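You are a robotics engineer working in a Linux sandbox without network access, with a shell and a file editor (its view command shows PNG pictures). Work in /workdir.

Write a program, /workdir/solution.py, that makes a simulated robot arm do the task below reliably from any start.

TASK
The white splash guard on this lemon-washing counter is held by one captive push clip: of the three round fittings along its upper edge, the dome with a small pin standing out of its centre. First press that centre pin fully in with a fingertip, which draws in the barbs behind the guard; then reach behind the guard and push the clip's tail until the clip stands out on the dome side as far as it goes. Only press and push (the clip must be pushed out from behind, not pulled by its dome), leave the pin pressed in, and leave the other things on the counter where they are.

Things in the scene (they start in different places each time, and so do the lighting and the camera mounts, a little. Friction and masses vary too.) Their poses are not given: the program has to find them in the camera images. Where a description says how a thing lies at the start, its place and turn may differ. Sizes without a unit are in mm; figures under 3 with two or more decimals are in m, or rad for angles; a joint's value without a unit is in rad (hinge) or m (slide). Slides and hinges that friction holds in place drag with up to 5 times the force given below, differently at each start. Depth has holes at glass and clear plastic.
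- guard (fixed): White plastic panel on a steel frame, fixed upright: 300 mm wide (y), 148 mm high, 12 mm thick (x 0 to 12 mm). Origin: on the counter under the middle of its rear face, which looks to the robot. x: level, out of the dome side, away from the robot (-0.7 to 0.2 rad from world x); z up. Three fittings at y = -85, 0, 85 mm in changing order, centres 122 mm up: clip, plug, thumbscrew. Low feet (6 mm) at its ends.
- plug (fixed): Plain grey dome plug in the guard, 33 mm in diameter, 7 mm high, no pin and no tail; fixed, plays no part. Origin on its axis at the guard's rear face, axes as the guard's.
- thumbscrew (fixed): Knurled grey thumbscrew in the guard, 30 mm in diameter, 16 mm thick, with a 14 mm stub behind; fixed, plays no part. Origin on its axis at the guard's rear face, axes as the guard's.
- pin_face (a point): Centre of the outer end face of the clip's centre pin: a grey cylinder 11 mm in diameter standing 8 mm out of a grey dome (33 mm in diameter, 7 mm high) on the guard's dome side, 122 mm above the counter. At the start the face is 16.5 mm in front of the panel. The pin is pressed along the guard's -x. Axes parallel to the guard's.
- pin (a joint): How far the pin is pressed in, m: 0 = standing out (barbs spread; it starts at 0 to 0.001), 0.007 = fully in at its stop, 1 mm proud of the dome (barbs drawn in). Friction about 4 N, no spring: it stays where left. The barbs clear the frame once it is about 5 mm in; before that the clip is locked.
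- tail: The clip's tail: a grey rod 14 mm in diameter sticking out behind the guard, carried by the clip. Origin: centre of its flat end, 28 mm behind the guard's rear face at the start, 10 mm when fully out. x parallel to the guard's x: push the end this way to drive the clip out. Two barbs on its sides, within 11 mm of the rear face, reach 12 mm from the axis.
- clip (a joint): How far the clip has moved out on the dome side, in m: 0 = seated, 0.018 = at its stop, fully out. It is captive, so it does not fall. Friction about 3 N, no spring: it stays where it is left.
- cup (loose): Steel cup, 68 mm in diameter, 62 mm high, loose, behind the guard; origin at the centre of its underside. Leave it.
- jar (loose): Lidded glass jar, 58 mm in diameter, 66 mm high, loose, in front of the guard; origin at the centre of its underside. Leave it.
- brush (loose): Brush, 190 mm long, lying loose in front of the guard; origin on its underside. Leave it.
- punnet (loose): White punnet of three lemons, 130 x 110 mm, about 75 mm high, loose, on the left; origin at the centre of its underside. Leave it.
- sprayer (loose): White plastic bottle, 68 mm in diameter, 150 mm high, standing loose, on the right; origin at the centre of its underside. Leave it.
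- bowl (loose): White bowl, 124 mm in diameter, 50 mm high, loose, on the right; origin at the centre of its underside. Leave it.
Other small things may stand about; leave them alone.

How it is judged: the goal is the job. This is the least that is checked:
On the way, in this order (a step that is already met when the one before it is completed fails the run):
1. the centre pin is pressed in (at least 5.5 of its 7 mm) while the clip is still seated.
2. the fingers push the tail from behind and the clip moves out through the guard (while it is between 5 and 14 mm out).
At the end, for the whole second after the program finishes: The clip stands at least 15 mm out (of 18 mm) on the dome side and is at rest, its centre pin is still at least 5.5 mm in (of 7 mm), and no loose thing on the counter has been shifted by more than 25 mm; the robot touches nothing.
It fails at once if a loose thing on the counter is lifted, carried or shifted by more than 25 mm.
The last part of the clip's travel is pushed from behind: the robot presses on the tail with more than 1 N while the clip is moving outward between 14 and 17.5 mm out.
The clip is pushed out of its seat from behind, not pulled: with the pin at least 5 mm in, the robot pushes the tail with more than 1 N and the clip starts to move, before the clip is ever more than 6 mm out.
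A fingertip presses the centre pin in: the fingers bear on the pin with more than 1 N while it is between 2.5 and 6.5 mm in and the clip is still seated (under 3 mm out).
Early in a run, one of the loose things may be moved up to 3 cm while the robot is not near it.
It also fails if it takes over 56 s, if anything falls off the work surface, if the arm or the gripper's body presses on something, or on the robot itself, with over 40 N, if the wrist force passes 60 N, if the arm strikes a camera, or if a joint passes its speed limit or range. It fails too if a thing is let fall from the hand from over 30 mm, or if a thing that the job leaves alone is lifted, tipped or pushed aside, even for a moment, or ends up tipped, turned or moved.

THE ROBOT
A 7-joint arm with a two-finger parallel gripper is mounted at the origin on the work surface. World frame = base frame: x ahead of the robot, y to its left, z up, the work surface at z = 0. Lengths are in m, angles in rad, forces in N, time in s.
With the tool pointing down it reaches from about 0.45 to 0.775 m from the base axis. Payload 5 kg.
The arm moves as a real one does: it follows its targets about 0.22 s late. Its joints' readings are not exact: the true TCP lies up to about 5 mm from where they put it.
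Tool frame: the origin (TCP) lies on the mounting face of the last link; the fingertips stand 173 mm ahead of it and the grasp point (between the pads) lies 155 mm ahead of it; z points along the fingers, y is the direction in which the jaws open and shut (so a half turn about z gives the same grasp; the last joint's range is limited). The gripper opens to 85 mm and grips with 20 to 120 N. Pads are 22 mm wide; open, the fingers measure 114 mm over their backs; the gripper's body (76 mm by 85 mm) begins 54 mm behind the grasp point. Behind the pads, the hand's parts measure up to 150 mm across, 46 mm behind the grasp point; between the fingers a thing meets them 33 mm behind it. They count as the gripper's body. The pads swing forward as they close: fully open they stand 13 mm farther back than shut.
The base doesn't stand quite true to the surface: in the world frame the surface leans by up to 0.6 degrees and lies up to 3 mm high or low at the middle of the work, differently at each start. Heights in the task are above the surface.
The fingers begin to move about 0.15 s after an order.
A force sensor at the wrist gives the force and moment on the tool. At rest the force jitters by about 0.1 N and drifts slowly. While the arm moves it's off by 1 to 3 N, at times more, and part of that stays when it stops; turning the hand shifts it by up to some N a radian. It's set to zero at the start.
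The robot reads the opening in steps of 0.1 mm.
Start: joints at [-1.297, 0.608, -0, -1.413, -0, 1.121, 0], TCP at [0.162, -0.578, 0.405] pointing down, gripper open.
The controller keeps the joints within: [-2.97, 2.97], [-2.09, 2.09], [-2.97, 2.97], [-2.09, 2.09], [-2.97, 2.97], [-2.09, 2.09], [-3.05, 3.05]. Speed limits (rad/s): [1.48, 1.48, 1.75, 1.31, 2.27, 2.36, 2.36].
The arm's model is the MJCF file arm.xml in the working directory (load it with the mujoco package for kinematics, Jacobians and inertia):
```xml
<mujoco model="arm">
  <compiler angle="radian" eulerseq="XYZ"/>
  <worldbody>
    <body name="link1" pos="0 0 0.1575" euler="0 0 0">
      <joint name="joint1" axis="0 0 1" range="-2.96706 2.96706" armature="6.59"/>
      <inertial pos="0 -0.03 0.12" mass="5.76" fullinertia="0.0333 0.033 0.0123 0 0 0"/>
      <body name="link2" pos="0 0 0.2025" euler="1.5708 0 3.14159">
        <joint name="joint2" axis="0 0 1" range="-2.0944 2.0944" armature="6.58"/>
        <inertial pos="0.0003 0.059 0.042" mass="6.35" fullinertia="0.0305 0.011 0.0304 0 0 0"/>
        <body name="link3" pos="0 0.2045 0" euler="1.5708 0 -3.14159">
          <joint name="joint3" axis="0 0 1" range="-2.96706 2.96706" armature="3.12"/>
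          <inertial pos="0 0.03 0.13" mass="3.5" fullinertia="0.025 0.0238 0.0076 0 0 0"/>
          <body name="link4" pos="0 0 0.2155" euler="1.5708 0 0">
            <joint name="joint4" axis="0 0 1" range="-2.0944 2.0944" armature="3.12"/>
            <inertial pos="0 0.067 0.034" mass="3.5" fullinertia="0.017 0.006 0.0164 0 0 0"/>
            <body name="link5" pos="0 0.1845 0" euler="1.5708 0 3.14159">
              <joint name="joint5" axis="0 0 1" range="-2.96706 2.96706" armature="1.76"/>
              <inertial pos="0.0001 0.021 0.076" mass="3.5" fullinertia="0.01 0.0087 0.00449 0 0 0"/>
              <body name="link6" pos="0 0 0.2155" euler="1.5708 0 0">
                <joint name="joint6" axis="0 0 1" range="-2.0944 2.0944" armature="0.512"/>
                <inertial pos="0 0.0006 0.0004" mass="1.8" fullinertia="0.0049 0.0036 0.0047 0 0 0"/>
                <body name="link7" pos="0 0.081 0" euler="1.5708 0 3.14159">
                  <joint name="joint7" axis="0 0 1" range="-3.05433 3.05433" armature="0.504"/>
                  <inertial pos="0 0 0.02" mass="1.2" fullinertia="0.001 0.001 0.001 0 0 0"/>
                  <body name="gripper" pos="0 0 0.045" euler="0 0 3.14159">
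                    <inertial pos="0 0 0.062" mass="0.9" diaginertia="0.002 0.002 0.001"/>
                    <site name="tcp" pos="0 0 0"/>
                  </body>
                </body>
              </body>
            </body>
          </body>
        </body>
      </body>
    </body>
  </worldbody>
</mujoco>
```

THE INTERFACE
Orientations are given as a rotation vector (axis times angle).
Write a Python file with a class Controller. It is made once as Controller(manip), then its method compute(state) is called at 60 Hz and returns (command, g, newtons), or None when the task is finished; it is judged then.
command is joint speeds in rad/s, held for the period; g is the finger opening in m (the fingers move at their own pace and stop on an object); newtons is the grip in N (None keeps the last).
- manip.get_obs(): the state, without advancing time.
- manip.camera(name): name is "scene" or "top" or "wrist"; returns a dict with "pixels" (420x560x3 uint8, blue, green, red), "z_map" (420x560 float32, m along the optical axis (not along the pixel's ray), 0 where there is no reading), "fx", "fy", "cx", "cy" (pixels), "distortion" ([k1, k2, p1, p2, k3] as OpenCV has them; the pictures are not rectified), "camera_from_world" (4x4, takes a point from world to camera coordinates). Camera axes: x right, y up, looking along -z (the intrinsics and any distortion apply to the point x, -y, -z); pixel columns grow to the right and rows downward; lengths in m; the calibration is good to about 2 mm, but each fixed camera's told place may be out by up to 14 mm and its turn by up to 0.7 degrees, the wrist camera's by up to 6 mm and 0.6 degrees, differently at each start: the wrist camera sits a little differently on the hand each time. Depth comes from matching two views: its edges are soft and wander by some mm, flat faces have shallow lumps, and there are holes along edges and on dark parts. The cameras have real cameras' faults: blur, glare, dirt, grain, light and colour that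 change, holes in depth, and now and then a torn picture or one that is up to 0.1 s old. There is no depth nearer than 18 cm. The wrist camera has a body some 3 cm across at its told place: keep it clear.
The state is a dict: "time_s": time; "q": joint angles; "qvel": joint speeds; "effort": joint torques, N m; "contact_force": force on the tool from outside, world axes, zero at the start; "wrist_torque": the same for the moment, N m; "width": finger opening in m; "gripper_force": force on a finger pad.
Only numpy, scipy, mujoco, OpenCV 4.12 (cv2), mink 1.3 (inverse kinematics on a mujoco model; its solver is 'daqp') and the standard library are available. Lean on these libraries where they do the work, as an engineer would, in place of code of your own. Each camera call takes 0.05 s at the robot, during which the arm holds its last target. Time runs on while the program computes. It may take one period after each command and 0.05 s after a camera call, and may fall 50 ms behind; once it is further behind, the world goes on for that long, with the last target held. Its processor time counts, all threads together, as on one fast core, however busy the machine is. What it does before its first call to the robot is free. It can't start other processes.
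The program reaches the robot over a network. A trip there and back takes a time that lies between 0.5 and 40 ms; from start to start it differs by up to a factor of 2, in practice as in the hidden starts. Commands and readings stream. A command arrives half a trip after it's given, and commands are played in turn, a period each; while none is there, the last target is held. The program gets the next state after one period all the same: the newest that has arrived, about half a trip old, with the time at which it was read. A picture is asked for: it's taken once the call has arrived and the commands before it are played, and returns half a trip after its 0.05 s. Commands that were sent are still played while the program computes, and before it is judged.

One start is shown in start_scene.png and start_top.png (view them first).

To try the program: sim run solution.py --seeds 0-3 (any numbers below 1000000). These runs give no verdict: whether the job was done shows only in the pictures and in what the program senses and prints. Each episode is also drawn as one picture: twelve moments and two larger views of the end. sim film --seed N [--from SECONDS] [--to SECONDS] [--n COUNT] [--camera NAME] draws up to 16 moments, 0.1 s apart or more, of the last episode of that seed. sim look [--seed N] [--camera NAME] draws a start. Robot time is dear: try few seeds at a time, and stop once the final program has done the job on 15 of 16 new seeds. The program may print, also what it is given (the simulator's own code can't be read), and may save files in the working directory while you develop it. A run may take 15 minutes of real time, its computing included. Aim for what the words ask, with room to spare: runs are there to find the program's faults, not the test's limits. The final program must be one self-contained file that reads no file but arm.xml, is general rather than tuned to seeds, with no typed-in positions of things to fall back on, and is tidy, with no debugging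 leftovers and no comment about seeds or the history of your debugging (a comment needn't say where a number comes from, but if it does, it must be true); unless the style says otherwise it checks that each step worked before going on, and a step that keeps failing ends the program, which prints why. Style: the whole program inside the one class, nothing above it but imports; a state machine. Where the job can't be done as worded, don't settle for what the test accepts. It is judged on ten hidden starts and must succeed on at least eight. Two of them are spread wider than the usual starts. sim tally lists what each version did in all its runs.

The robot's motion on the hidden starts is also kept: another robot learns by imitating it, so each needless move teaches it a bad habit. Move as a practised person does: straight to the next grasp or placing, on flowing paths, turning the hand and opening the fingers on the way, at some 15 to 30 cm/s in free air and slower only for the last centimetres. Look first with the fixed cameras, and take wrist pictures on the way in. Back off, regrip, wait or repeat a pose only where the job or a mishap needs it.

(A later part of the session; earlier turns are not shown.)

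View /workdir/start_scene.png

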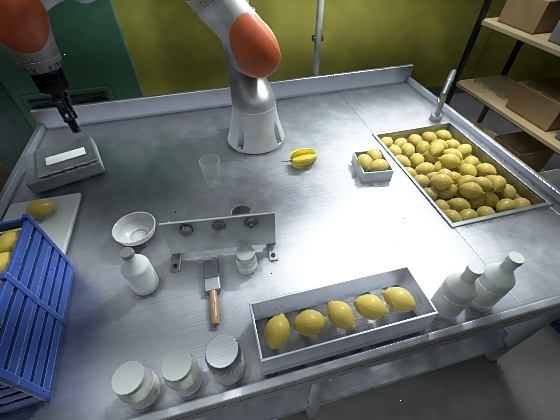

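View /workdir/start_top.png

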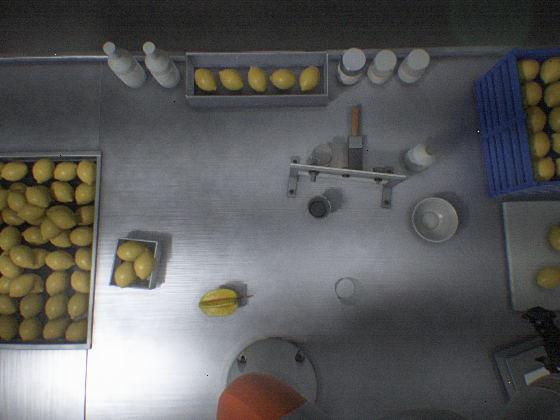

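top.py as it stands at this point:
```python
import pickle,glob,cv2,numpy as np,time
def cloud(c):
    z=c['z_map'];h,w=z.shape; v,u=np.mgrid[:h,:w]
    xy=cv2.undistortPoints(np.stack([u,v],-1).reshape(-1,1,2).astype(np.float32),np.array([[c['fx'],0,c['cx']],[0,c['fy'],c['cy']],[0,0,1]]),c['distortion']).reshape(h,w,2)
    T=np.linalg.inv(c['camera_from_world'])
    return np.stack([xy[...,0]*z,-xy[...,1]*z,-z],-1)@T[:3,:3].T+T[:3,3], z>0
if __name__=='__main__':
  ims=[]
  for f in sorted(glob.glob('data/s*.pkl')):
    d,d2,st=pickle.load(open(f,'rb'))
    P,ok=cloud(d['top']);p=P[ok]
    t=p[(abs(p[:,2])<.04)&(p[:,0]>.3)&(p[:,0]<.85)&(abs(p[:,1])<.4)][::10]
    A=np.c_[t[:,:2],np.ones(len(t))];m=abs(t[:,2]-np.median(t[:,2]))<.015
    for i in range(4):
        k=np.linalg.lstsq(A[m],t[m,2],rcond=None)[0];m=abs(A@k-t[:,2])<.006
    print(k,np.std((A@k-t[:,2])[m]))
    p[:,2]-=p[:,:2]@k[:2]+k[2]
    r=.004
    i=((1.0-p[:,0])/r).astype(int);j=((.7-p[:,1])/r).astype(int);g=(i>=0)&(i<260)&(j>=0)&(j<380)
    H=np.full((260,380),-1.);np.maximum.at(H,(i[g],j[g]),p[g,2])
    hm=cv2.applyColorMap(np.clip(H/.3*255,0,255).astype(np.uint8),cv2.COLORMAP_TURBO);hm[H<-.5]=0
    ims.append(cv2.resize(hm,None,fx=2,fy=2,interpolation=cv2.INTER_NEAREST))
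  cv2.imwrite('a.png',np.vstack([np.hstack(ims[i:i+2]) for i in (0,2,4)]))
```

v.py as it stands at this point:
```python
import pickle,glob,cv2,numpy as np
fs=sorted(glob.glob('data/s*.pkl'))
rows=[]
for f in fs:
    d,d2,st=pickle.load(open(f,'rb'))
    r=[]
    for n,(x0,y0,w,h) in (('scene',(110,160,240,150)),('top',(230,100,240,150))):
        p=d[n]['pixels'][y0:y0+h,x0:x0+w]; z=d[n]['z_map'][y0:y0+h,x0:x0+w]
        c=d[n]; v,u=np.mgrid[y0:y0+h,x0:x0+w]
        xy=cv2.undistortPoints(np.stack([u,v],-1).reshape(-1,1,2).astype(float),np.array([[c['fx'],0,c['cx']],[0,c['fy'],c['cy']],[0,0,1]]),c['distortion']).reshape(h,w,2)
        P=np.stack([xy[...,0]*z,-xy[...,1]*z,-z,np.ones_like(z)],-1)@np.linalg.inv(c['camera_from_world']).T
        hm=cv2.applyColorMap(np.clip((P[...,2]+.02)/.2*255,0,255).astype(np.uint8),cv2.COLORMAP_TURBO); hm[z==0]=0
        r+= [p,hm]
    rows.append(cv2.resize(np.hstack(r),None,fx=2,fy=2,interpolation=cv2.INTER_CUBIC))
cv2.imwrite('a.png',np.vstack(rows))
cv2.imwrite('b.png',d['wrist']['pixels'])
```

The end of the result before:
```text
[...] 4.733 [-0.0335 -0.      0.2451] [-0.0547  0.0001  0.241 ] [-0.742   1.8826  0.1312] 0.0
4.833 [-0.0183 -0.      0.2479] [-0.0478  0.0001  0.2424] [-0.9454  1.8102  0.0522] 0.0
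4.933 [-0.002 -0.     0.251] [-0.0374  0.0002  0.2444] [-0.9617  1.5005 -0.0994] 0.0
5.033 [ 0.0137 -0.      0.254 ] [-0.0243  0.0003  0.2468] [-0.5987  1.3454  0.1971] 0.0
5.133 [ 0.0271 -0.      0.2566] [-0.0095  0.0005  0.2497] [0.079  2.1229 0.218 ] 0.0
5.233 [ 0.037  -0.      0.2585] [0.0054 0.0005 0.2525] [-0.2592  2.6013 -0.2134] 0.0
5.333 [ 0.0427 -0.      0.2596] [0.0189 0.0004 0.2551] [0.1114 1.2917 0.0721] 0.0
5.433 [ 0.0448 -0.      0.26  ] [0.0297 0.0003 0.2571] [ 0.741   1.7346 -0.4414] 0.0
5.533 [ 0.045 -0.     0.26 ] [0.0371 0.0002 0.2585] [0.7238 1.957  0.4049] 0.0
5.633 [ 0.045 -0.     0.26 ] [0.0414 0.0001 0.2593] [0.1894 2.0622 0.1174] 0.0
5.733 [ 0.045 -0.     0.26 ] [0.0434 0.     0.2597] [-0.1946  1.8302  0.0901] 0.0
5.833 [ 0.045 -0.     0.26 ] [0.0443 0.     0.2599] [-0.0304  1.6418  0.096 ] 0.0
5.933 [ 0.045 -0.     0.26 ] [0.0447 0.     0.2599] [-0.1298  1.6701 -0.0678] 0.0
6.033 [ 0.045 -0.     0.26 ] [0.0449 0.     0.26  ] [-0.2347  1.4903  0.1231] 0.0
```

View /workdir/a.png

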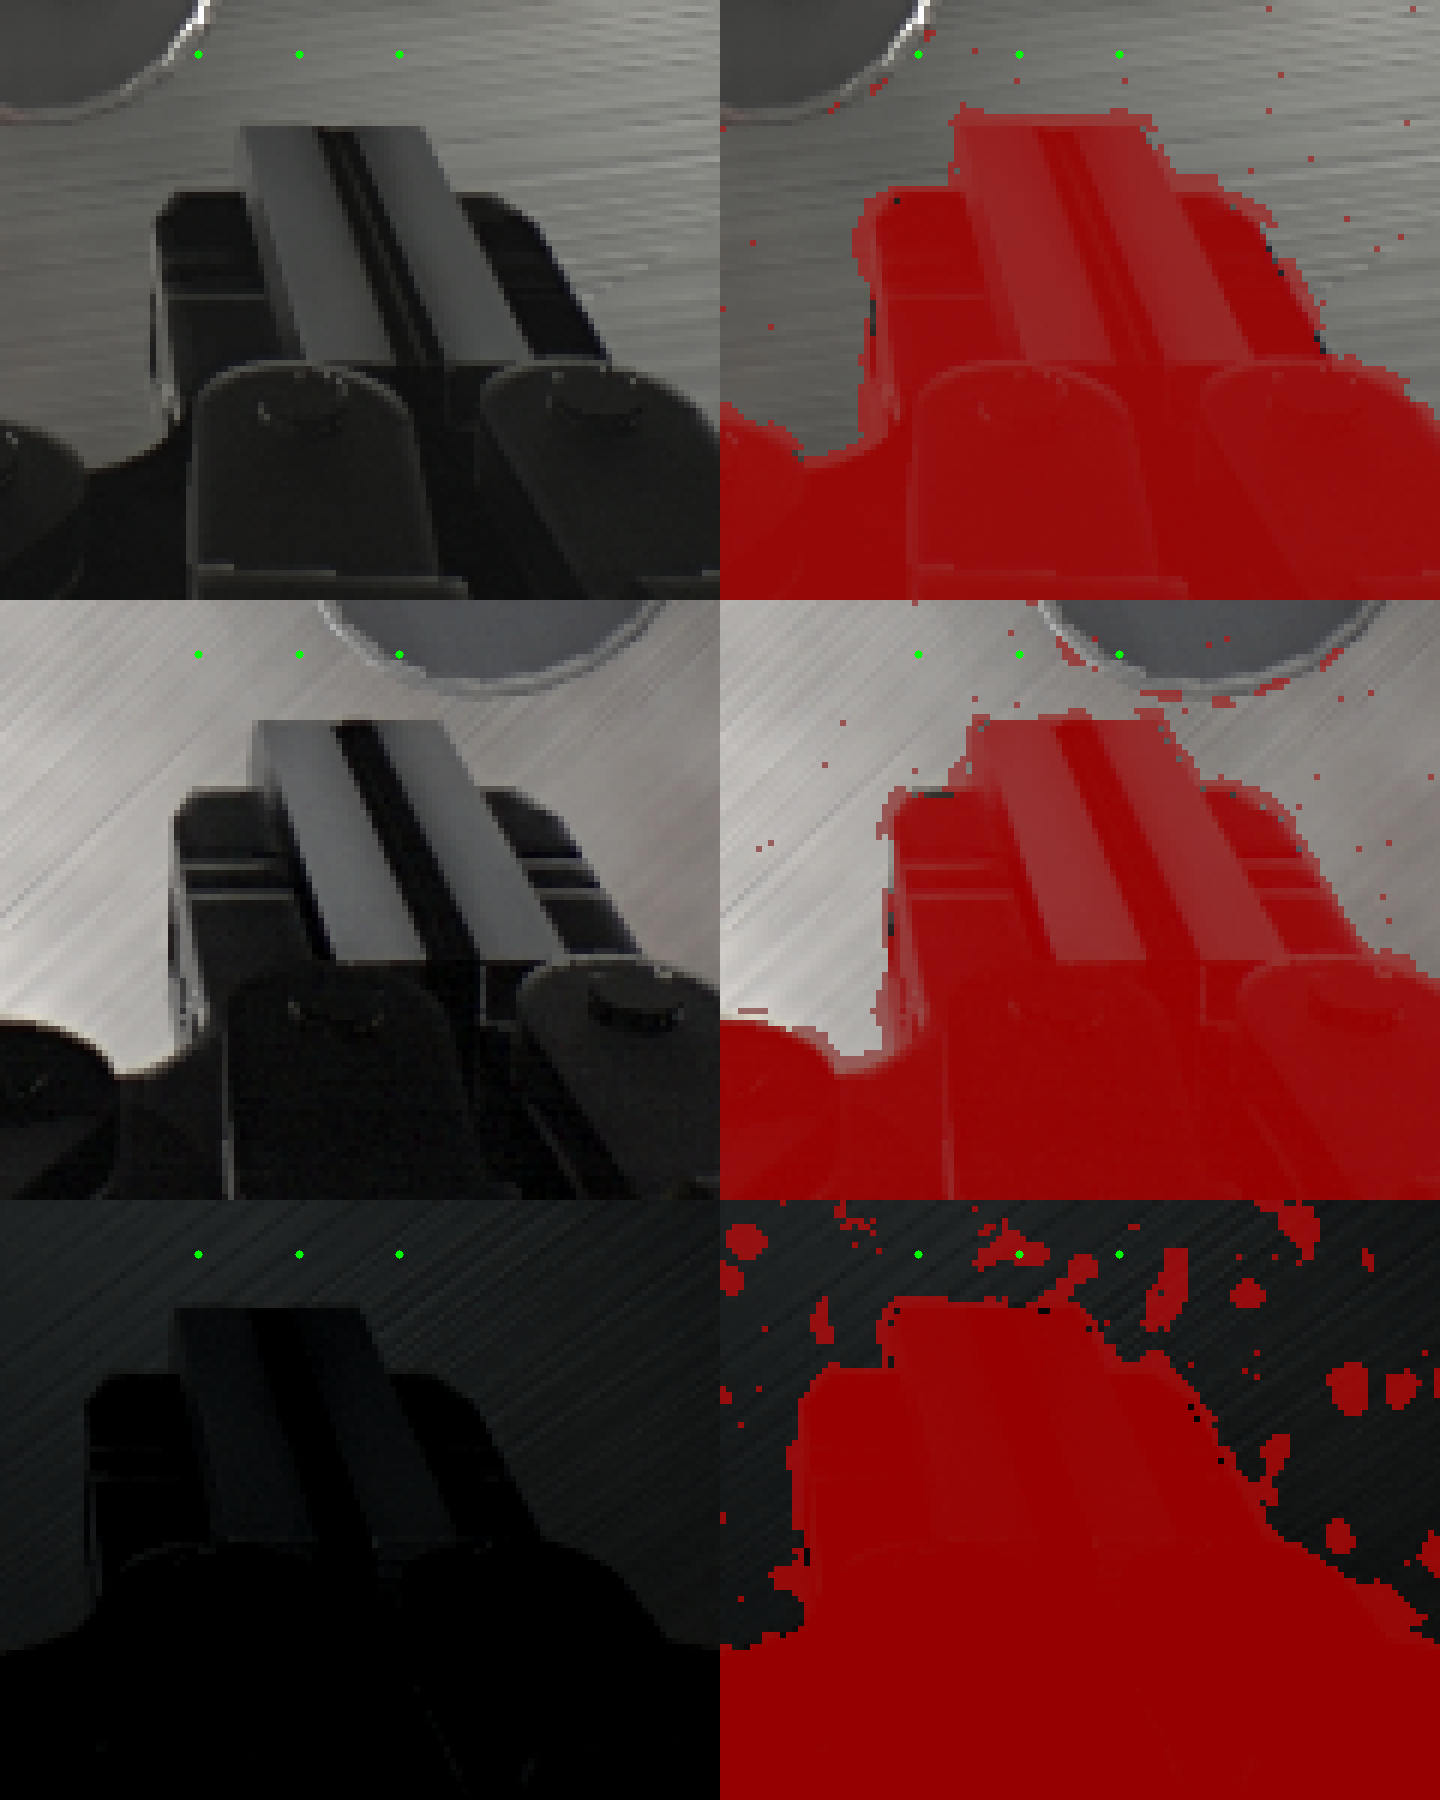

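```bash
cd /workdir; cat > v4.py <<'E'
import pickle,glob,cv2,numpy as np
from top import cloud
rows=[]
for f in sorted(glob.glob('data/w*.pkl')):
    D=pickle.load(open(f,'rb'));o,Rg=D['o'],D['Rg'];r=[]
    for i in (2,3,4):
        c=D['pics'][i][0];P,ok=cloud(c);l=(P[ok]-o)@Rg
        l=l[l[:,2]>.1];l=l[np.argsort(l[:,2])]
        im=np.zeros((300,720,3),np.uint8);a=((.07-l[:,0])*2000).astype(int);b=((.14-l[:,1])*2000).astype(int);g=(a>=0)&(a<300)&(b>=0)&(b<720)
        col=cv2.applyColorMap(np.clip((l[g,2]-.1)/.06*255,0,255).astype(np.uint8)[:,None],cv2.COLORMAP_TURBO)[:,0]
        for da in(0,1):
          for db in(0,1): im[np.minimum(a[g]+da,299),np.minimum(b[g]+db,719)]=col
        im[::20,::20]=255
        r.append(im)
    rows.append(np.hstack(r))
rows.append(np.hstack([cv2.resize(D['pics'][i][0]['pixels'],(720,540)) for i in(2,3,4)]))
cv2.imwrite('a.png',np.vstack(rows))
E
python v4.py
```

View /workdir/a.png

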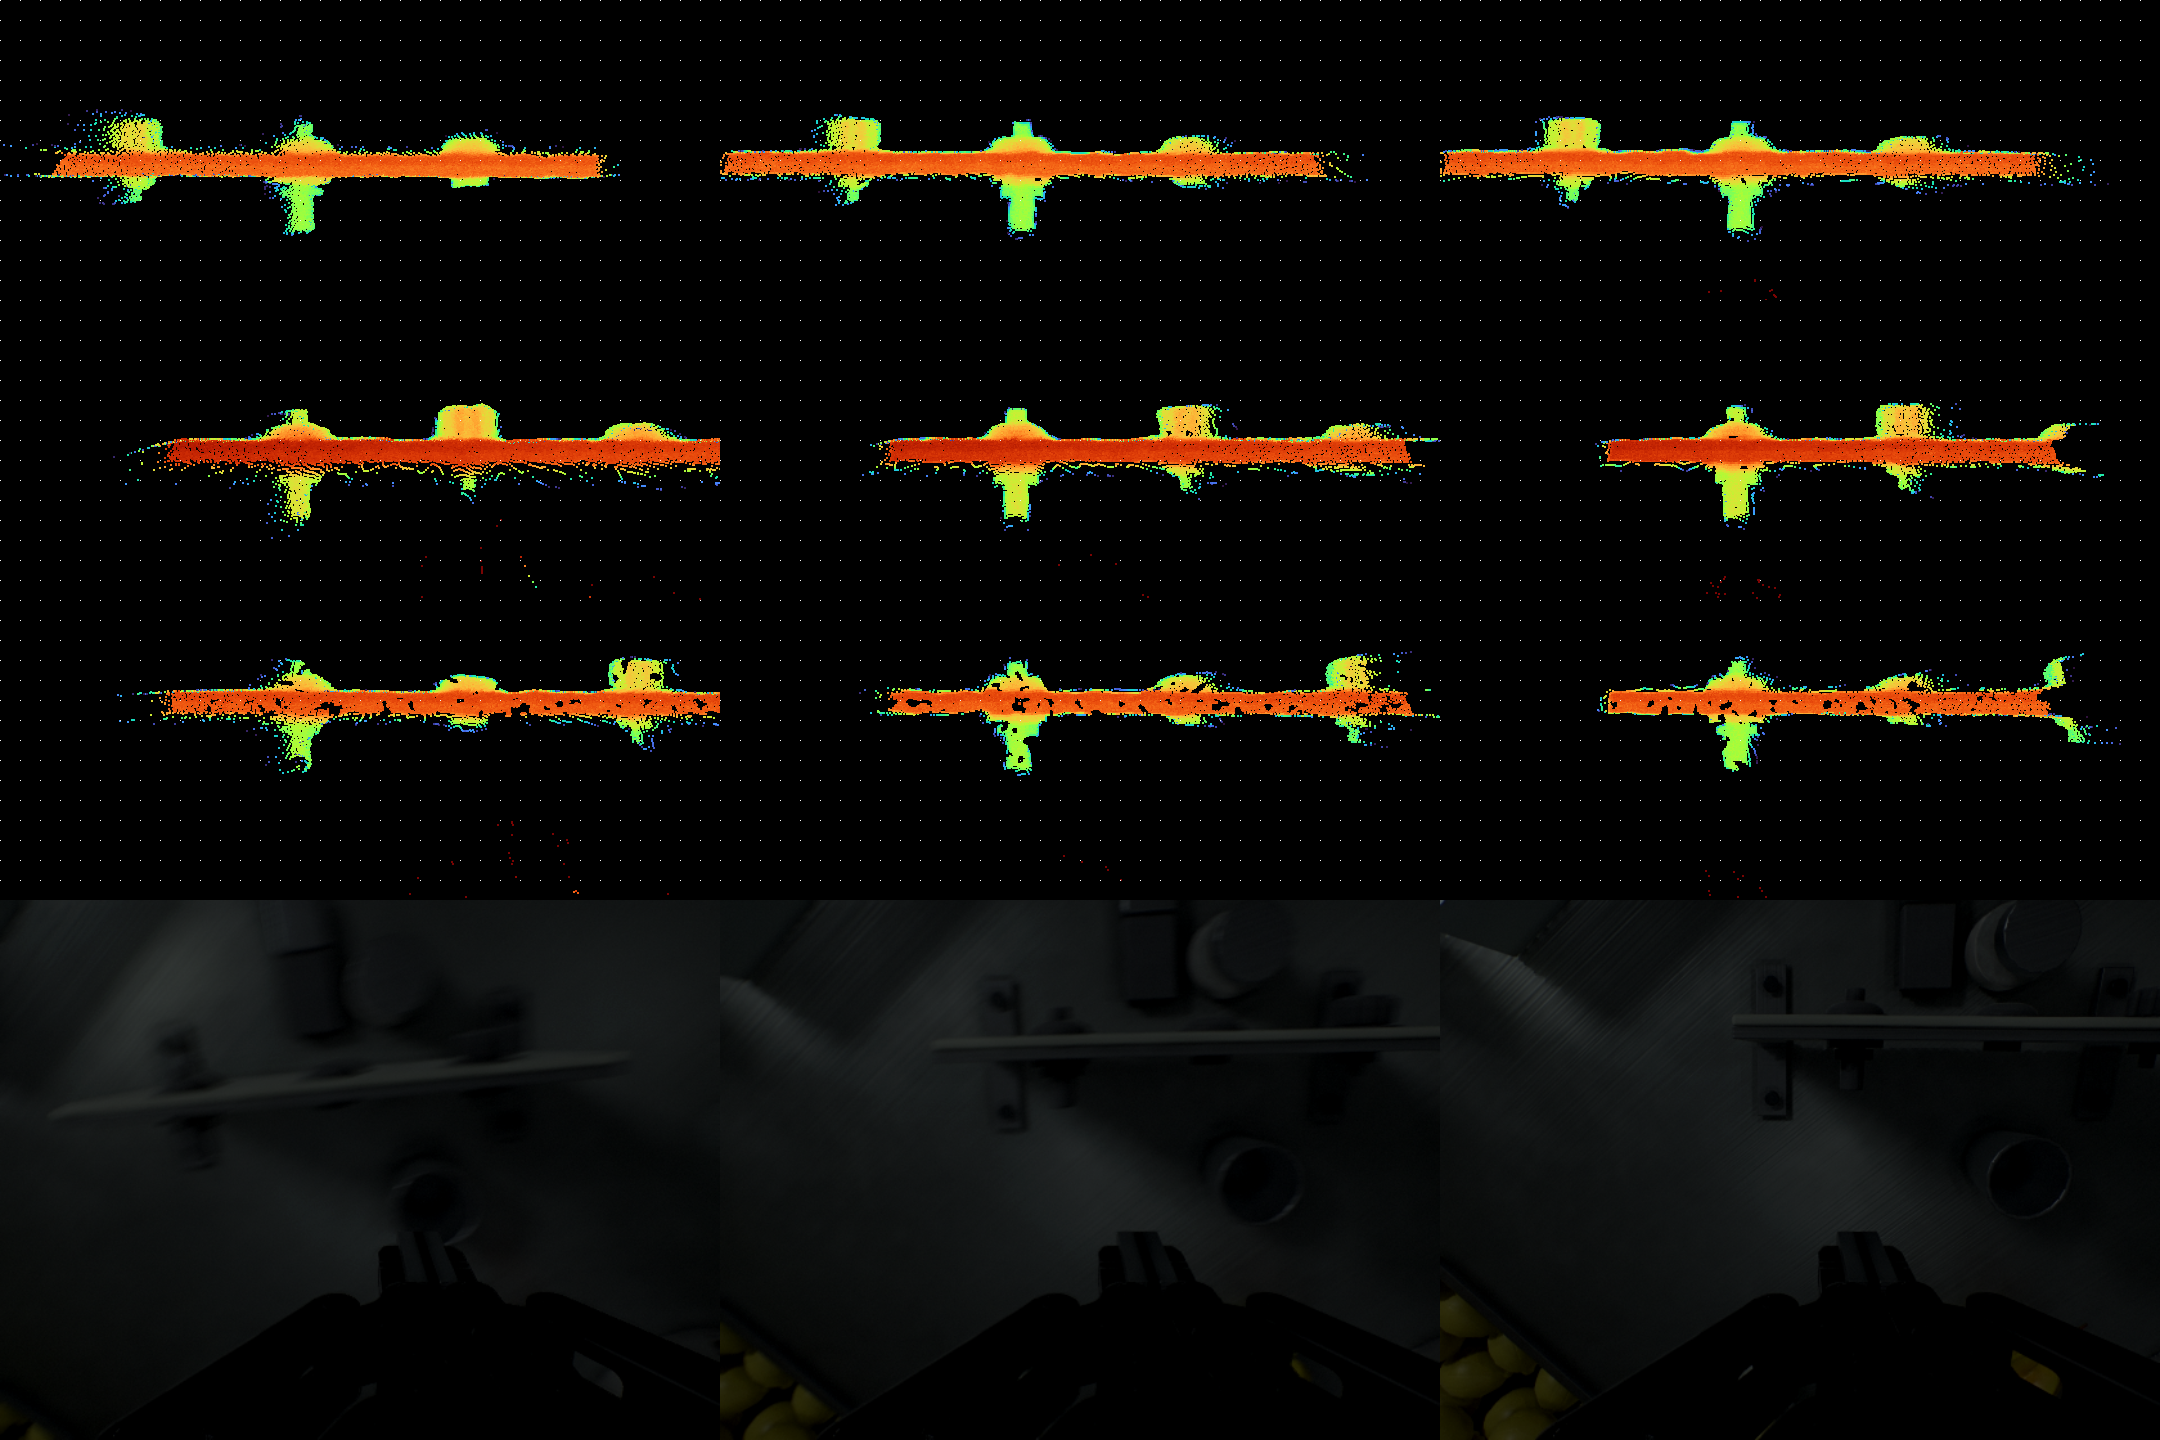

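```bash
cd /workdir; cat > solution.py <<'E'
import cv2
import mink
import mujoco
import numpy as np
from scipy.interpolate import BSpline
from scipy.spatial.transform import Rotation


class Controller:
    """Releases the push clip of the splash guard with the side of the shut fingertips.

    States: survey -> approach -> (inspect) -> descend -> press -> cross -> push
    -> withdraw -> verify. Each state returns joint speeds or None to finish.

    Places are given in the clip frame: origin on the clip's axis at the guard's
    rear face, x out of the dome side, z up.
    """

    DT = 1 / 60

    # Guard and clip, m.
    GUARD_HEIGHT = 0.148
    GUARD_HALF_WIDTH = 0.150
    GUARD_THICKNESS = 0.012
    AXIS_HEIGHT = 0.122
    FITTINGS_Y = (-0.085, 0.0, 0.085)
    PIN_FACE = 0.0285
    PIN_TRAVEL = 0.007
    TAIL_END = -0.028
    CLIP_TRAVEL = 0.018

    # Hand and arm.
    FINGER_LENGTH = 0.173
    PAD_HALF_WIDTH = 0.011
    GRIP = 40.0
    JOINT_SPEEDS = np.array([1.48, 1.48, 1.75, 1.31, 2.27, 2.36, 2.36])
    SHOULDER = np.array([0.0, 0.0, 0.36])
    WRIST_TO_TIP = 0.299
    WRIST_SPAN = (0.425, 0.80)  # shoulder-to-wrist distances that suit the elbow

    # Motion.
    CRUISE = 0.28
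    LOOK_SPEED = 0.14
    NEAR_SPEED = 0.16
    PUSH_SPEED = 0.010
    ACCELERATION = 0.6
    VIEW = np.array([-0.025, -0.025, 0.113])  # puts the wrist camera over the guard
    TIP_Z = -0.010  # the fingertips reach this far past the clip's axis
    STANDOFF = 0.011

    # Forces, N.
    BUMP_FORCE = 15.0
    MAX_PUSH = 30.0

    MAX_TRIES = 3
    TIME_LIMIT = 52.0

    def __init__(self, manip):
        self.manip = manip
        spec = mujoco.MjSpec.from_file("arm.xml")
        spec.body("gripper").add_site(name="tip", pos=[0, 0, self.FINGER_LENGTH])
        model = spec.compile()
        model.jnt_range[:] *= 0.99
        self.target = mink.Configuration(model)
        self.measured = mink.Configuration(model)
        self.tip_task = mink.FrameTask("tip", "site", position_cost=1.0, orientation_cost=0.1)
        self.elbow_task = mink.PostureTask(model, cost=[0, 0, 0.02, 0, 0, 0, 0])
        self.elbow_task.set_target(np.zeros(7))
        speeds = {f"joint{i + 1}": 0.8 * v for i, v in enumerate(self.JOINT_SPEEDS)}
        self.limits = [mink.ConfigurationLimit(model), mink.VelocityLimit(model, speeds)]

        self.state = self.survey
        self.obs = None
        self.rays = {}
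        self.tries = {}
        self.origin = self.axes = self.hand = None
        self.speed = 0.0
        self.heading = np.zeros(3)
        self.force_zero = np.zeros(3)
        self.looks = []
        self.no_depth = []

    def compute(self, state):
        if self.obs is None:
            self.target.update(state["q"])
        self.obs = state
        self.measured.update(state["q"])
        if state["time_s"] > self.TIME_LIMIT:
            return self.fail("out of time")
        speeds = self.state()
        return None if speeds is None else (speeds, 0.0, self.GRIP)

    # ------------------------------------------------------------------ states

    def survey(self):
        """Find the guard and the clip with the top camera."""
        found = self.find_guard(self.manip.camera("top"))
        if found is None:
            if self.exhausted("survey", 8):
                return self.fail("the top camera shows no guard with a clip's tail")
            return np.zeros(7)
        self.middle, self.origin, self.axes = found
        self.hand = self.choose_hand()
        self.plan([self.VIEW], self.CRUISE, self.LOOK_SPEED)
        self.look_marks = [0.045, 0.004]
        return self.enter(self.approach)

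    def approach(self):
        """Fly to the clip, taking wrist pictures over the last centimetres."""
        if self.look_marks and self.remaining() < self.look_marks[0]:
            self.look_marks.pop(0)
            self.look()
        if self.remaining() > 0:
            return self.follow()
        return self.enter(self.inspect)

    def inspect(self):
        """Go on once two wrist pictures agree on the clip; otherwise look again."""
        if self.remaining() > 0:
            return self.follow()
        if self.adopt_looks():
            return self.start_descent()
        if self.exhausted("inspect", 12):
            return self.fail("the wrist camera cannot make out the clip")
        self.speed = 0.0
        if self.tries["inspect"] == 4 and not self.looks:
            self.plan([self.local(self.middle) + self.VIEW + [0, 0, 0.02]], self.NEAR_SPEED)
        else:
            self.look()
        return np.zeros(7)

    def descend(self):
        """Come down in front of the pin."""
        if self.remaining() > 0:
            return self.follow()
        self.start_stroke(-1, self.PIN_FACE, self.PIN_TRAVEL)
        return self.enter(self.press)

    def press(self):
        """Press the pin to its stop."""
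        if not self.stroke_over():
            return self.advance()
        front = self.PIN_FACE + self.PAD_HALF_WIDTH
        rear = self.TAIL_END - self.PAD_HALF_WIDTH - self.STANDOFF
        z = self.TIP_Z
        self.speed = 0.0
        self.plan([[front + 0.002, 0, z], [front + 0.002, 0, 0.02], [front, 0, 0.055],
                   [rear, 0, 0.055], [rear - 0.002, 0, 0.02], [rear - 0.002, 0, z],
                   [rear + 0.003, 0, z]], self.NEAR_SPEED, self.PUSH_SPEED)
        return self.enter(self.cross)

    def cross(self):
        """Arc over the guard to behind the tail."""
        if self.remaining() > 0:
            return self.follow()
        self.start_stroke(1, self.TAIL_END, self.CLIP_TRAVEL)
        return self.enter(self.push)

    def push(self):
        """Push the tail until the clip is at its stop."""
        if not self.stroke_over():
            return self.advance()
        x = self.TAIL_END + self.CLIP_TRAVEL - self.PAD_HALF_WIDTH - 0.012
        self.speed = 0.0
        self.plan([[x, 0, self.TIP_Z], [x, 0, 0.02], [x, 0, 0.095]], self.NEAR_SPEED)
        return self.enter(self.withdraw)

    def withdraw(self):
        """Lift clear of the guard."""
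        if self.remaining() > 0 or self.lag() > 0.003:
            return self.follow()
        return self.enter(self.verify)

    def verify(self):
        self.manip.camera("wrist")
        return None

    def enter(self, state):
        self.state = state
        return state()

    def fail(self, reason):
        print(f"Stopped in state '{self.state.__name__}': {reason}.")
        return None

    def exhausted(self, step, limit):
        self.tries[step] = self.tries.get(step, 0) + 1
        return self.tries[step] >= limit

    def start_descent(self):
        x = self.PIN_FACE + self.PAD_HALF_WIDTH + self.STANDOFF
        z = self.TIP_Z
        self.plan([[x + 0.002, 0, 0.095], [x + 0.002, 0, 0.03], [x + 0.002, 0, z], [x - 0.003, 0, z]],
                  self.NEAR_SPEED, self.PUSH_SPEED)
        return self.enter(self.descend)

    # ----------------------------------------------------------------- strokes

    def start_stroke(self, sign, face, travel):
        self.sign = sign
        self.touch_x = face - sign * self.PAD_HALF_WIDTH
        self.travel = travel
        self.force_zero = self.obs["contact_force"].copy()
        self.aim = self.local(self.tip(self.target)[0])

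    def push_force(self):
        return -self.sign * (self.obs["contact_force"] - self.force_zero) @ self.axes[:, 0]

    def stroke_over(self):
        depth = self.sign * (self.aim[0] - self.touch_x)
        return self.push_force() > self.MAX_PUSH or depth > self.travel + 0.012

    def advance(self):
        self.aim[0] += self.sign * self.PUSH_SPEED * np.clip(1.2 - self.push_force() / self.MAX_PUSH, 0.3, 1) * self.DT
        return self.track(self.world(self.aim), self.hand)

    # ------------------------------------------------------------------ motion

    def world(self, point):
        return self.origin + np.asarray(point) @ self.axes.T

    def local(self, point):
        return (point - self.origin) @ self.axes

    @staticmethod
    def tip(configuration):
        pose = configuration.get_transform_frame_to_world("tip", "site")
        return pose.translation(), pose.rotation().as_matrix()

    def lag(self):
        return np.linalg.norm(self.tip(self.target)[0] - self.tip(self.measured)[0])

    def choose_hand(self):
        """Hand pointing down with the pads' sides square to the clip.

        It leans along the guard only as far as the elbow's range demands.
        """
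        ends = self.world([[-0.055, 0, self.TIP_Z], [0.055, 0, self.TIP_Z]])
        options = []
        for lean in np.linspace(-0.3, 0.3, 25):
            hand = self.axes @ Rotation.from_euler("x", np.pi + lean).as_matrix()
            span = np.linalg.norm(ends - self.WRIST_TO_TIP * hand[:, 2] - self.SHOULDER, axis=1)
            excess = max(self.WRIST_SPAN[0] - span.min(), span.max() - self.WRIST_SPAN[1], 0)
            options.append((excess + 0.01 * abs(lean), hand))
        return min(options, key=lambda option: option[0])[1]

    def plan(self, corners, cruise, end_speed=0.0):
        """Lay a spline from the present target, rounding the corners (clip frame)."""
        start, self.turn_from = self.tip(self.target)
        lead = [start + 0.15 * self.speed * self.heading] if self.speed > 0 else []
        points = np.vstack([start, *lead, self.world(corners)])
        k = min(2, len(points) - 1)
        knots = np.r_[np.zeros(k), np.linspace(0, 1, len(points) - k + 1), np.ones(k)]
        self.path = BSpline(knots, points, k)(np.linspace(0, 1, 200))
        steps = np.diff(self.path, axis=0)
        self.arc = np.r_[0, np.cumsum(np.linalg.norm(steps, axis=1) + 1e-9)]
        tangent = np.gradient(self.path, self.arc, axis=0)
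        bend = np.linalg.norm(np.gradient(tangent, self.arc, axis=0), axis=1)
        limit = np.minimum(cruise**2, self.ACCELERATION / (bend + 1e-6))
        limit[-1] = max(end_speed, 0.005) ** 2
        ramp = 2 * self.ACCELERATION * self.arc
        self.speed_limit = np.sqrt(np.minimum.accumulate((limit + ramp)[::-1])[::-1] - ramp)
        self.heading = tangent[-1]
        self.turn = Rotation.from_matrix(self.hand @ self.turn_from.T).as_rotvec()
        self.covered = 0.0

    def remaining(self):
        return self.arc[-1] - self.covered

    def follow(self):
        """Move one period along the planned path, turning the hand on the way."""
        self.speed = min(self.speed + self.ACCELERATION * self.DT,
                         np.interp(self.covered, self.arc, self.speed_limit))
        self.covered = min(self.covered + self.speed * self.DT, self.arc[-1])
        point = np.array([np.interp(self.covered, self.arc, column) for column in self.path.T])
        share = min(self.covered / (0.85 * self.arc[-1]), 1.0)
        turn = Rotation.from_rotvec(self.turn * share**2 * (3 - 2 * share))
        return self.track(point, turn.as_matrix() @ self.turn_from)

    def track(self, point, hand):
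        self.tip_task.set_target(mink.SE3.from_rotation_and_translation(mink.SO3.from_matrix(hand), point))
        speeds = mink.solve_ik(self.target, [self.tip_task, self.elbow_task], self.DT, "daqp",
                               damping=1e-6, limits=self.limits)
        self.target.integrate_inplace(speeds, self.DT)
        return speeds

    # -------------------------------------------------------------- perception

    @staticmethod
    def intrinsics(picture):
        return np.array([[picture["fx"], 0, picture["cx"]], [0, picture["fy"], picture["cy"]], [0, 0, 1]])

    def cloud(self, name, picture):
        """World points of all pixels that have depth."""
        depth = picture["z_map"].ravel()
        if name not in self.rays:
            rows, columns = np.indices(picture["z_map"].shape, dtype=np.float32)
            pixels = np.stack([columns, rows], axis=-1).reshape(-1, 1, 2)
            xy = cv2.undistortPoints(pixels, self.intrinsics(picture), np.asarray(picture["distortion"]))[:, 0]
            self.rays[name] = np.c_[xy[:, 0], -xy[:, 1], -np.ones(len(xy))]
        pose = np.linalg.inv(picture["camera_from_world"])
        seen = depth > 0
        return (self.rays[name][seen] * depth[seen, None]) @ pose[:3, :3].T + pose[:3, 3]

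    @staticmethod
    def raster(xy, low, shape, cell):
        """Plan-view grid that is 1 where there are points."""
        index = np.floor((xy - low) / cell).astype(int)
        index = index[np.all((index >= 0) & (index < shape), axis=1)]
        grid = np.zeros(shape, np.float32)
        grid[index[:, 0], index[:, 1]] = 1
        return grid

    def fit_edge(self, points, origin, axes, band):
        """Move a frame onto the guard's rear face, given points on its upper edge."""
        for half in (band, 0.014, 0.010):
            local = (points - origin) @ axes
            near = local[np.abs(local[:, 0] - self.GUARD_THICKNESS / 2) < half]
            if len(near) < 60 or np.ptp(near[:, 1]) < 0.1:
                return None
            slope, offset = np.polyfit(near[:, 1], near[:, 0], 1)
            origin = origin + (offset - self.GUARD_THICKNESS / 2) * axes[:, 0]
            axes = axes @ Rotation.from_euler("z", -np.arctan(slope)).as_matrix()
        return origin, axes

    def find_guard(self, picture):
        """Rough places of the guard's middle and of the clip, and the guard's axes."""
        cell, low, shape = 0.005, np.array([0.2, -0.6]), (140, 240)
        points = self.cloud("top", picture)
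        points = points[np.all((points[:, :2] > low) & (points[:, :2] < low + cell * np.array(shape)), axis=1)]
        if len(points) < 5000:
            return None
        counter = points[::10]
        plane = np.array([0, 0, np.median(counter[:, 2])])
        for tolerance in (0.02, 0.008, 0.006):
            terms = np.c_[counter[:, :2], np.ones(len(counter))]
            flat = np.abs(terms @ plane - counter[:, 2]) < tolerance
            plane = np.linalg.lstsq(terms[flat], counter[flat, 2], rcond=None)[0]
        points[:, 2] -= points[:, :2] @ plane[:2] + plane[2]
        high = points[(points[:, 2] > 0.095) & (points[:, 2] < self.GUARD_HEIGHT + 0.02)]

        # The guard is a thin bar of the right length with nothing as high beside it.
        grid = self.raster(high[:, :2], low, shape, cell)
        offsets = np.moveaxis(np.mgrid[-37:38, -37:38], 0, -1) * cell
        best = (-np.inf,)
        for yaw in np.arange(-1.3, 0.9, 0.04):
            axes = Rotation.from_euler("z", yaw).as_matrix()
            x, y = np.moveaxis(np.abs(offsets @ axes[:2, :2]), -1, 0)
            bar = (x < 0.009) & (y < self.GUARD_HALF_WIDTH)
            kernel = np.where(bar, 1.0, -0.3 * ((x < 0.05) & (y < 0.175))) / bar.sum()
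            _, score, _, (j, i) = cv2.minMaxLoc(cv2.filter2D(grid, -1, kernel, borderType=cv2.BORDER_CONSTANT))
            if score > best[0]:
                best = (score, np.r_[low + (np.array([i, j]) + 0.5) * cell, self.AXIS_HEIGHT], axes)
        score, middle, axes = best
        local = (high - middle) @ axes
        on_edge = (np.abs(local[:, 1]) < self.GUARD_HALF_WIDTH) & (high[:, 2] > self.GUARD_HEIGHT - 0.012)
        fit = self.fit_edge(high[on_edge], middle, axes, 0.025) if score > 0.35 else None
        if fit is None:
            return None
        middle, axes = fit

        # The clip is the fitting with most behind the guard.
        x, y, _ = ((high - middle) @ axes).T
        behind = np.clip(-x - 0.012, 0, 0.012) * (x > -0.04)
        tails = np.array([behind[np.abs(y - slot) < 0.016].sum() for slot in self.FITTINGS_Y])
        second, first = np.sort(tails)[1:]
        self.dbg = (score, tails)
        if first < 2 * second + 0.02 and self.tries.get("survey", 0) < 3:
            return None
        return middle, middle + self.FITTINGS_Y[tails.argmax()] * axes[:, 1], axes

    def guard_points(self, picture):
        """Frame on the guard's rear face near the clip, and the fittings' points in it."""
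        points = self.cloud("wrist", picture)
        points = points[np.abs(points[:, 2] - self.origin[2] - 0.01) < 0.04]
        local = self.local(points)
        along = (points - self.middle) @ self.axes[:, 1]
        points = points[(np.abs(local[:, 0]) < 0.075) & (np.abs(along) < self.GUARD_HALF_WIDTH)]
        if len(points) < 1000:
            return None
        top = np.median(points[points[:, 2] > np.percentile(points[:, 2], 90) - 0.005, 2])
        fit = self.fit_edge(points[points[:, 2] > top - 0.005], self.origin, self.axes, 0.05)
        if fit is None:
            return None
        origin, axes = fit
        local = (points - origin) @ axes
        crest = (np.abs(local[:, 0] - self.GUARD_THICKNESS / 2) < 0.003) & (np.abs(local[:, 1]) < 0.05)
        if crest.sum() < 50:
            return None
        origin[2] = np.median(points[crest, 2]) - (self.GUARD_HEIGHT - self.AXIS_HEIGHT)
        local = (points - origin) @ axes
        return origin, axes, local[local[:, 2] > -0.004]

    def look(self):
        """Take a wrist picture and note the clip's frame, if its outline is found."""
        picture = self.manip.camera("wrist")
        self.last_picture = picture
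        self.no_depth.append(picture["z_map"] == 0)
        seen = self.guard_points(picture)
        if seen is None:
            return
        origin, axes, local = seen
        cell, low, shape = 0.001, np.array([-0.032, -0.22]), (64, 440)
        grid = cv2.morphologyEx(self.raster(local[:, :2], low, shape, cell), cv2.MORPH_CLOSE, np.ones((2, 2)))
        x = low[0] + cell * (np.arange(shape[0])[:, None] + 0.5)
        y = cell * np.abs(np.arange(-22, 23))
        tail = (x > self.TAIL_END) & (x < -0.012) & (y < 0.007)
        pin = (x > 0.021) & (x < self.PIN_FACE) & (y < 0.0055)
        outline = tail | pin
        judged = (x < -0.012) | (x > 0.021)
        kernel = (np.where(outline, 1.0, -0.6) * judged / outline.sum()).astype(np.float32)
        match = cv2.matchTemplate(grid, kernel, cv2.TM_CCORR)[0]
        peak = match.argmax()
        self.dbg = match[peak], np.sort(match[np.abs(np.arange(len(match)) - peak) > 30])[-1]
        if match[peak] < 0.35:
            return
        crown = np.flatnonzero(match > 0.75 * match[peak])
        place = low[1] + cell * (np.average(crown, weights=match[crown] - 0.75 * match[peak]) + 22.5)
        self.looks.append((origin + place * axes[:, 1], np.arctan2(axes[1, 0], axes[0, 0])))

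    def camera_error(self):
        """World vector from where the fingertips are to where the wrist camera shows them.

        The fingers are too near to have depth, so their outline is a hole in every depth picture.
        """
        picture = self.last_picture
        tip, hand = self.tip(self.measured)
        rotation = picture["camera_from_world"][:3, :3]
        view = np.diag([1, -1, -1]) @ self.camera_from_tip
        outline = np.zeros(picture["z_map"].shape, np.uint8)
        for half_y, end in ((0.007, 0.0), (0.0135, -0.013)):
            box = np.array([[x, y, z] for x in (-self.PAD_HALF_WIDTH, self.PAD_HALF_WIDTH)
                            for y in (-half_y, half_y) for z in (end, -0.05)])
            pixels = cv2.projectPoints(box @ view[:, :3].T + view[:, 3], np.zeros(3), np.zeros(3),
                                       self.intrinsics(picture), np.asarray(picture["distortion"]))[0]
            cv2.fillConvexPoly(outline, cv2.convexHull(np.round(pixels * 16).astype(np.int32)), 1, shift=4)
        top = np.flatnonzero(outline.any(axis=1))[0]
        middle = int(np.flatnonzero(outline[top + 1]).mean())
        reach = 28
        rows, columns = slice(top - 12, top + 32), slice(middle - 40, middle + 60)
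        hole = np.all(self.no_depth, axis=0).astype(np.float32)
        window = hole[rows.start - reach:rows.stop + reach, columns.start - reach:columns.stop + reach]
        match = cv2.matchTemplate(window, outline[rows, columns].astype(np.float32), cv2.TM_CCOEFF_NORMED)
        _, score, _, place = cv2.minMaxLoc(match)
        du, dv = np.array(place) - reach
        self.dbg = (score, du, dv)
        if score < 0.7:
            return np.zeros(3)
        return rotation.T @ np.array([du / picture["fx"], 0, 0]) * view[2, 3]

    def adopt_looks(self):
        """Take the clip's frame from the wrist pictures if the newest agrees with an earlier one."""
        if not self.looks:
            return False
        agreed = [look for look in self.looks if np.linalg.norm(look[0] - self.looks[-1][0]) < 0.003]
        if len(agreed) < 2:
            return False
        self.origin = np.mean([look[0] for look in agreed], axis=0) - self.camera_error()
        self.axes = Rotation.from_euler("z", np.mean([look[1] for look in agreed])).as_matrix()
        self.hand = self.choose_hand()
        return True
E
python - <<'E'
s=open('solution.py').read()
s=s.replace('''        found = self.find_guard(self.manip.camera("top"))
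''','''        if self.camera_from_tip is None:
            self.note_camera_mount()
        found = self.find_guard(self.manip.camera("top"))
''').replace('''        self.looks = []
''','''        self.looks = []
        self.camera_from_tip = None
''').replace('''    def look(self):''','''    def note_camera_mount(self):
        """Read the wrist camera's told place on the hand while the arm is still."""
        pose = self.measured.get_transform_frame_to_world("tip", "site").as_matrix()
        self.camera_from_tip = (self.manip.camera("wrist")["camera_from_world"] @ pose)[:3]

    def look(self):''').replace('''        tip, hand = self.tip(self.measured)
        rotation''','''        rotation''')
open('solution.py','w').write(s)
E
cat > off.py <<'E'
import pickle,glob,numpy as np,time
from solution import Controller
np.set_printoptions(precision=4,suppress=True,linewidth=180)
for f in sorted(glob.glob('data/s*.pkl')):
    d,d2,st=pickle.load(open(f,'rb'))
    for dd in(d,d2):
        C=Controller(None);t=time.time();r=C.find_guard(dd['top']);print(C.dbg,r and (r[0],r[1],np.arctan2(r[2][1,0],r[2][0,0])),time.time()-t)
class M:
    def camera(s,n):return s.c
for f in sorted(glob.glob('data/w*.pkl')):
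    D=pickle.load(open(f,'rb'));m=M();C=Controller(m)
    C.measured.update(D['log'][0][0]['q']);m.c=D['pics'][0][0];C.note_camera_mount()
    C.middle,C.origin,C.axes=C.find_guard(D['top']);print(f,C.origin)
    for c in D['pics'][1:7]:
        m.c=c[0];t=time.time();n=len(C.looks);C.look();t=time.time()-t;d=C.dbg;e=C.camera_error()
        print(d,len(C.looks)>n and (C.local(C.looks[-1][0]),C.looks[-1][1]),C.dbg,e@C.axes,'%.3f'%t)
E
python off.py | sed 's/np.float..//g;s/np.int64//g'
```

```text
(0.7595348954200745, array([0.1112, 0.    , 0.    ])) (array([ 0.5109, -0.0739,  0.122 ]), array([ 0.4727, -0.1498,  0.122 ]), (-0.46669164939294344)) 0.18040728569030762
(0.7414746284484863, array([0.0621, 0.    , 0.    ])) (array([ 0.5103, -0.0739,  0.122 ]), array([ 0.4713, -0.1495,  0.122 ]), (-0.47589203145714565)) 0.18189549446105957
(0.7623255848884583, array([0.    , 0.    , 0.0733])) (array([ 0.487 , -0.0516,  0.122 ]), array([0.5483, 0.0073, 0.122 ]), (-0.8049853516801415)) 0.19652009010314941
(0.7865116000175476, array([0.    , 0.    , 0.1521])) (array([ 0.4873, -0.052 ,  0.122 ]), array([0.549 , 0.0065, 0.122 ]), (-0.8114600709155805)) 0.18032550811767578
(0.7834101319313049, array([0.    , 0.    , 0.0746])) (array([0.5067, 0.022 , 0.122 ]), array([0.56  , 0.0882, 0.122 ]), (-0.6777985802158479)) 0.16916608810424805
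(0.7529953718185425, array([0.   , 0.   , 0.101])) (array([0.5073, 0.0219, 0.122 ]), array([0.5608, 0.0879, 0.122 ]), (-0.6803526231755502)) 0.18161439895629883
(0.786255955696106, array([0.   , 0.052, 0.   ])) (array([ 0.5498, -0.0764,  0.122 ]), array([ 0.5498, -0.0764,  0.122 ]), (-0.13827022608233835)) 0.16933178901672363
(0.7995260953903198, array([0.    , 0.0167, 0.    ])) None 0.16588926315307617
(0.7534883618354797, array([0.1118, 0.    , 0.    ])) (array([ 0.5863, -0.2111,  0.122 ]), array([ 0.5666, -0.2938,  0.122 ]), (-0.23404683856305145)) 0.16416454315185547
(0.7655813694000244, array([0.052, 0.   , 0.   ])) (array([ 0.5881, -0.2054,  0.122 ]), array([ 0.5679, -0.2879,  0.122 ]), (-0.24033849009739308)) 0.17315220832824707
(0.8059907555580139, array([0.    , 0.    , 0.1198])) (array([0.5298, 0.0148, 0.122 ]), array([0.5033, 0.0955, 0.122 ]), (0.31754460425880965)) 0.17251992225646973
(0.8050691485404968, array([0.   , 0.   , 0.126])) (array([0.5299, 0.0148, 0.122 ]), array([0.5022, 0.0952, 0.122 ]), (0.33185395047906147)) 0.17986202239990234
data/w1799216589471.pkl [ 0.5518 -0.0617  0.122 ]
((0.68175673), (0.06283783)) (array([-0.0137, -0.0165, -0.0017]), (-0.1402872796343463)) (0.9148151874542236, (2), (11)) [-0.0003 -0.0008 -0.    ] 0.040
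((0.84594595), (0.018918907)) (array([-0.0121, -0.0144, -0.0005]), (-0.14213781213399612)) (0.9122059941291809, (2), (11)) [-0.0002 -0.0009 -0.    ] 0.014
((0.8472973), (0.030405413)) (array([-0.011 , -0.0147,  0.    ]), (-0.14290393695927378)) (0.9148213267326355, (3), (13)) [-0.0001 -0.0014 -0.    ] 0.014
((0.8445946), (0.060810804)) (array([-0.0107, -0.014 ,  0.0005]), (-0.1422884514169736)) (0.9064509868621826, (3), (13)) [-0.     -0.0014 -0.    ] 0.013
((0.18175676), (0.06959459)) False (0.9149804711341858, (4), (13)) [-0.     -0.0018 -0.    ] 0.015
((0.18648651), (0.07297297)) False (0.9109900593757629, (4), (13)) [-0.     -0.0018 -0.    ] 0.014
data/w1799216590663.pkl [0.5481 0.007  0.122 ]
((0.71756756), (0.09256754)) (array([-0.003 , -0.0099,  0.0071]), (-0.8022523587290521)) (0.9080172777175903, (6), (11)) [-0.0004 -0.0027 -0.    ] 0.037
((0.81621623), (0.01756756)) (array([-0.003 , -0.0075,  0.0062]), (-0.8016985108656112)) (0.9297500252723694, (5), (11)) [-0.0002 -0.0023 -0.    ] 0.014
((0.8385135), (0.039864834)) (array([-0.003 , -0.0068,  0.0053]), (-0.8024423086170083)) (0.9301372170448303, (5), (11)) [-0.     -0.0023 -0.    ] 0.013
((0.8608109), (7.3847545e-08)) (array([-0.0032, -0.0065,  0.0048]), (-0.8030242610353956)) (0.9260261058807373, (7), (11)) [ 0.     -0.0032 -0.    ] 0.017
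((0.20337841), (0.06148649)) False (0.9263802766799927, (7), (12)) [ 0.     -0.0032 -0.    ] 0.014
((0.21013516), (0.054054055)) False (0.9264000654220581, (7), (12)) [ 0.     -0.0032 -0.    ] 0.013
data/w1799216592257.pkl [0.5658 0.093  0.122 ]
((0.53783786), (0.047972955)) (array([ 0.0211, -0.0111,  0.002 ]), (-0.6860980046292763)) (0.7709992527961731, (-9), (8)) [0.0008 0.004  0.    ] 0.028
((0.5783784), (0.10878374)) (array([ 0.0204, -0.0084,  0.0014]), (-0.6833199465315979)) (0.8886338472366333, (-9), (8)) [0.0004 0.0041 0.    ] 0.012
((0.725), (0.11216216)) (array([ 0.0201, -0.0078,  0.0008]), (-0.682628701411918)) (0.9014753103256226, (-8), (8)) [0.0001 0.0036 0.    ] 0.012
((0.73040545), (0.19324322)) (array([ 0.02  , -0.0074,  0.0006]), (-0.6850852886240765)) (0.9131388068199158, (-8), (8)) [-0.      0.0036  0.    ] 0.012
((0.36351353), (0.02027024)) (array([ 0.0217, -0.008 ,  0.0009]), (-0.6860396161478323)) (0.9097875952720642, (-8), (9)) [-0.      0.0036  0.    ] 0.013
((0.2581081), (0.07635133)) False (0.9069718718528748, (-8), (10)) [-0.      0.0036  0.    ] 0.013
```

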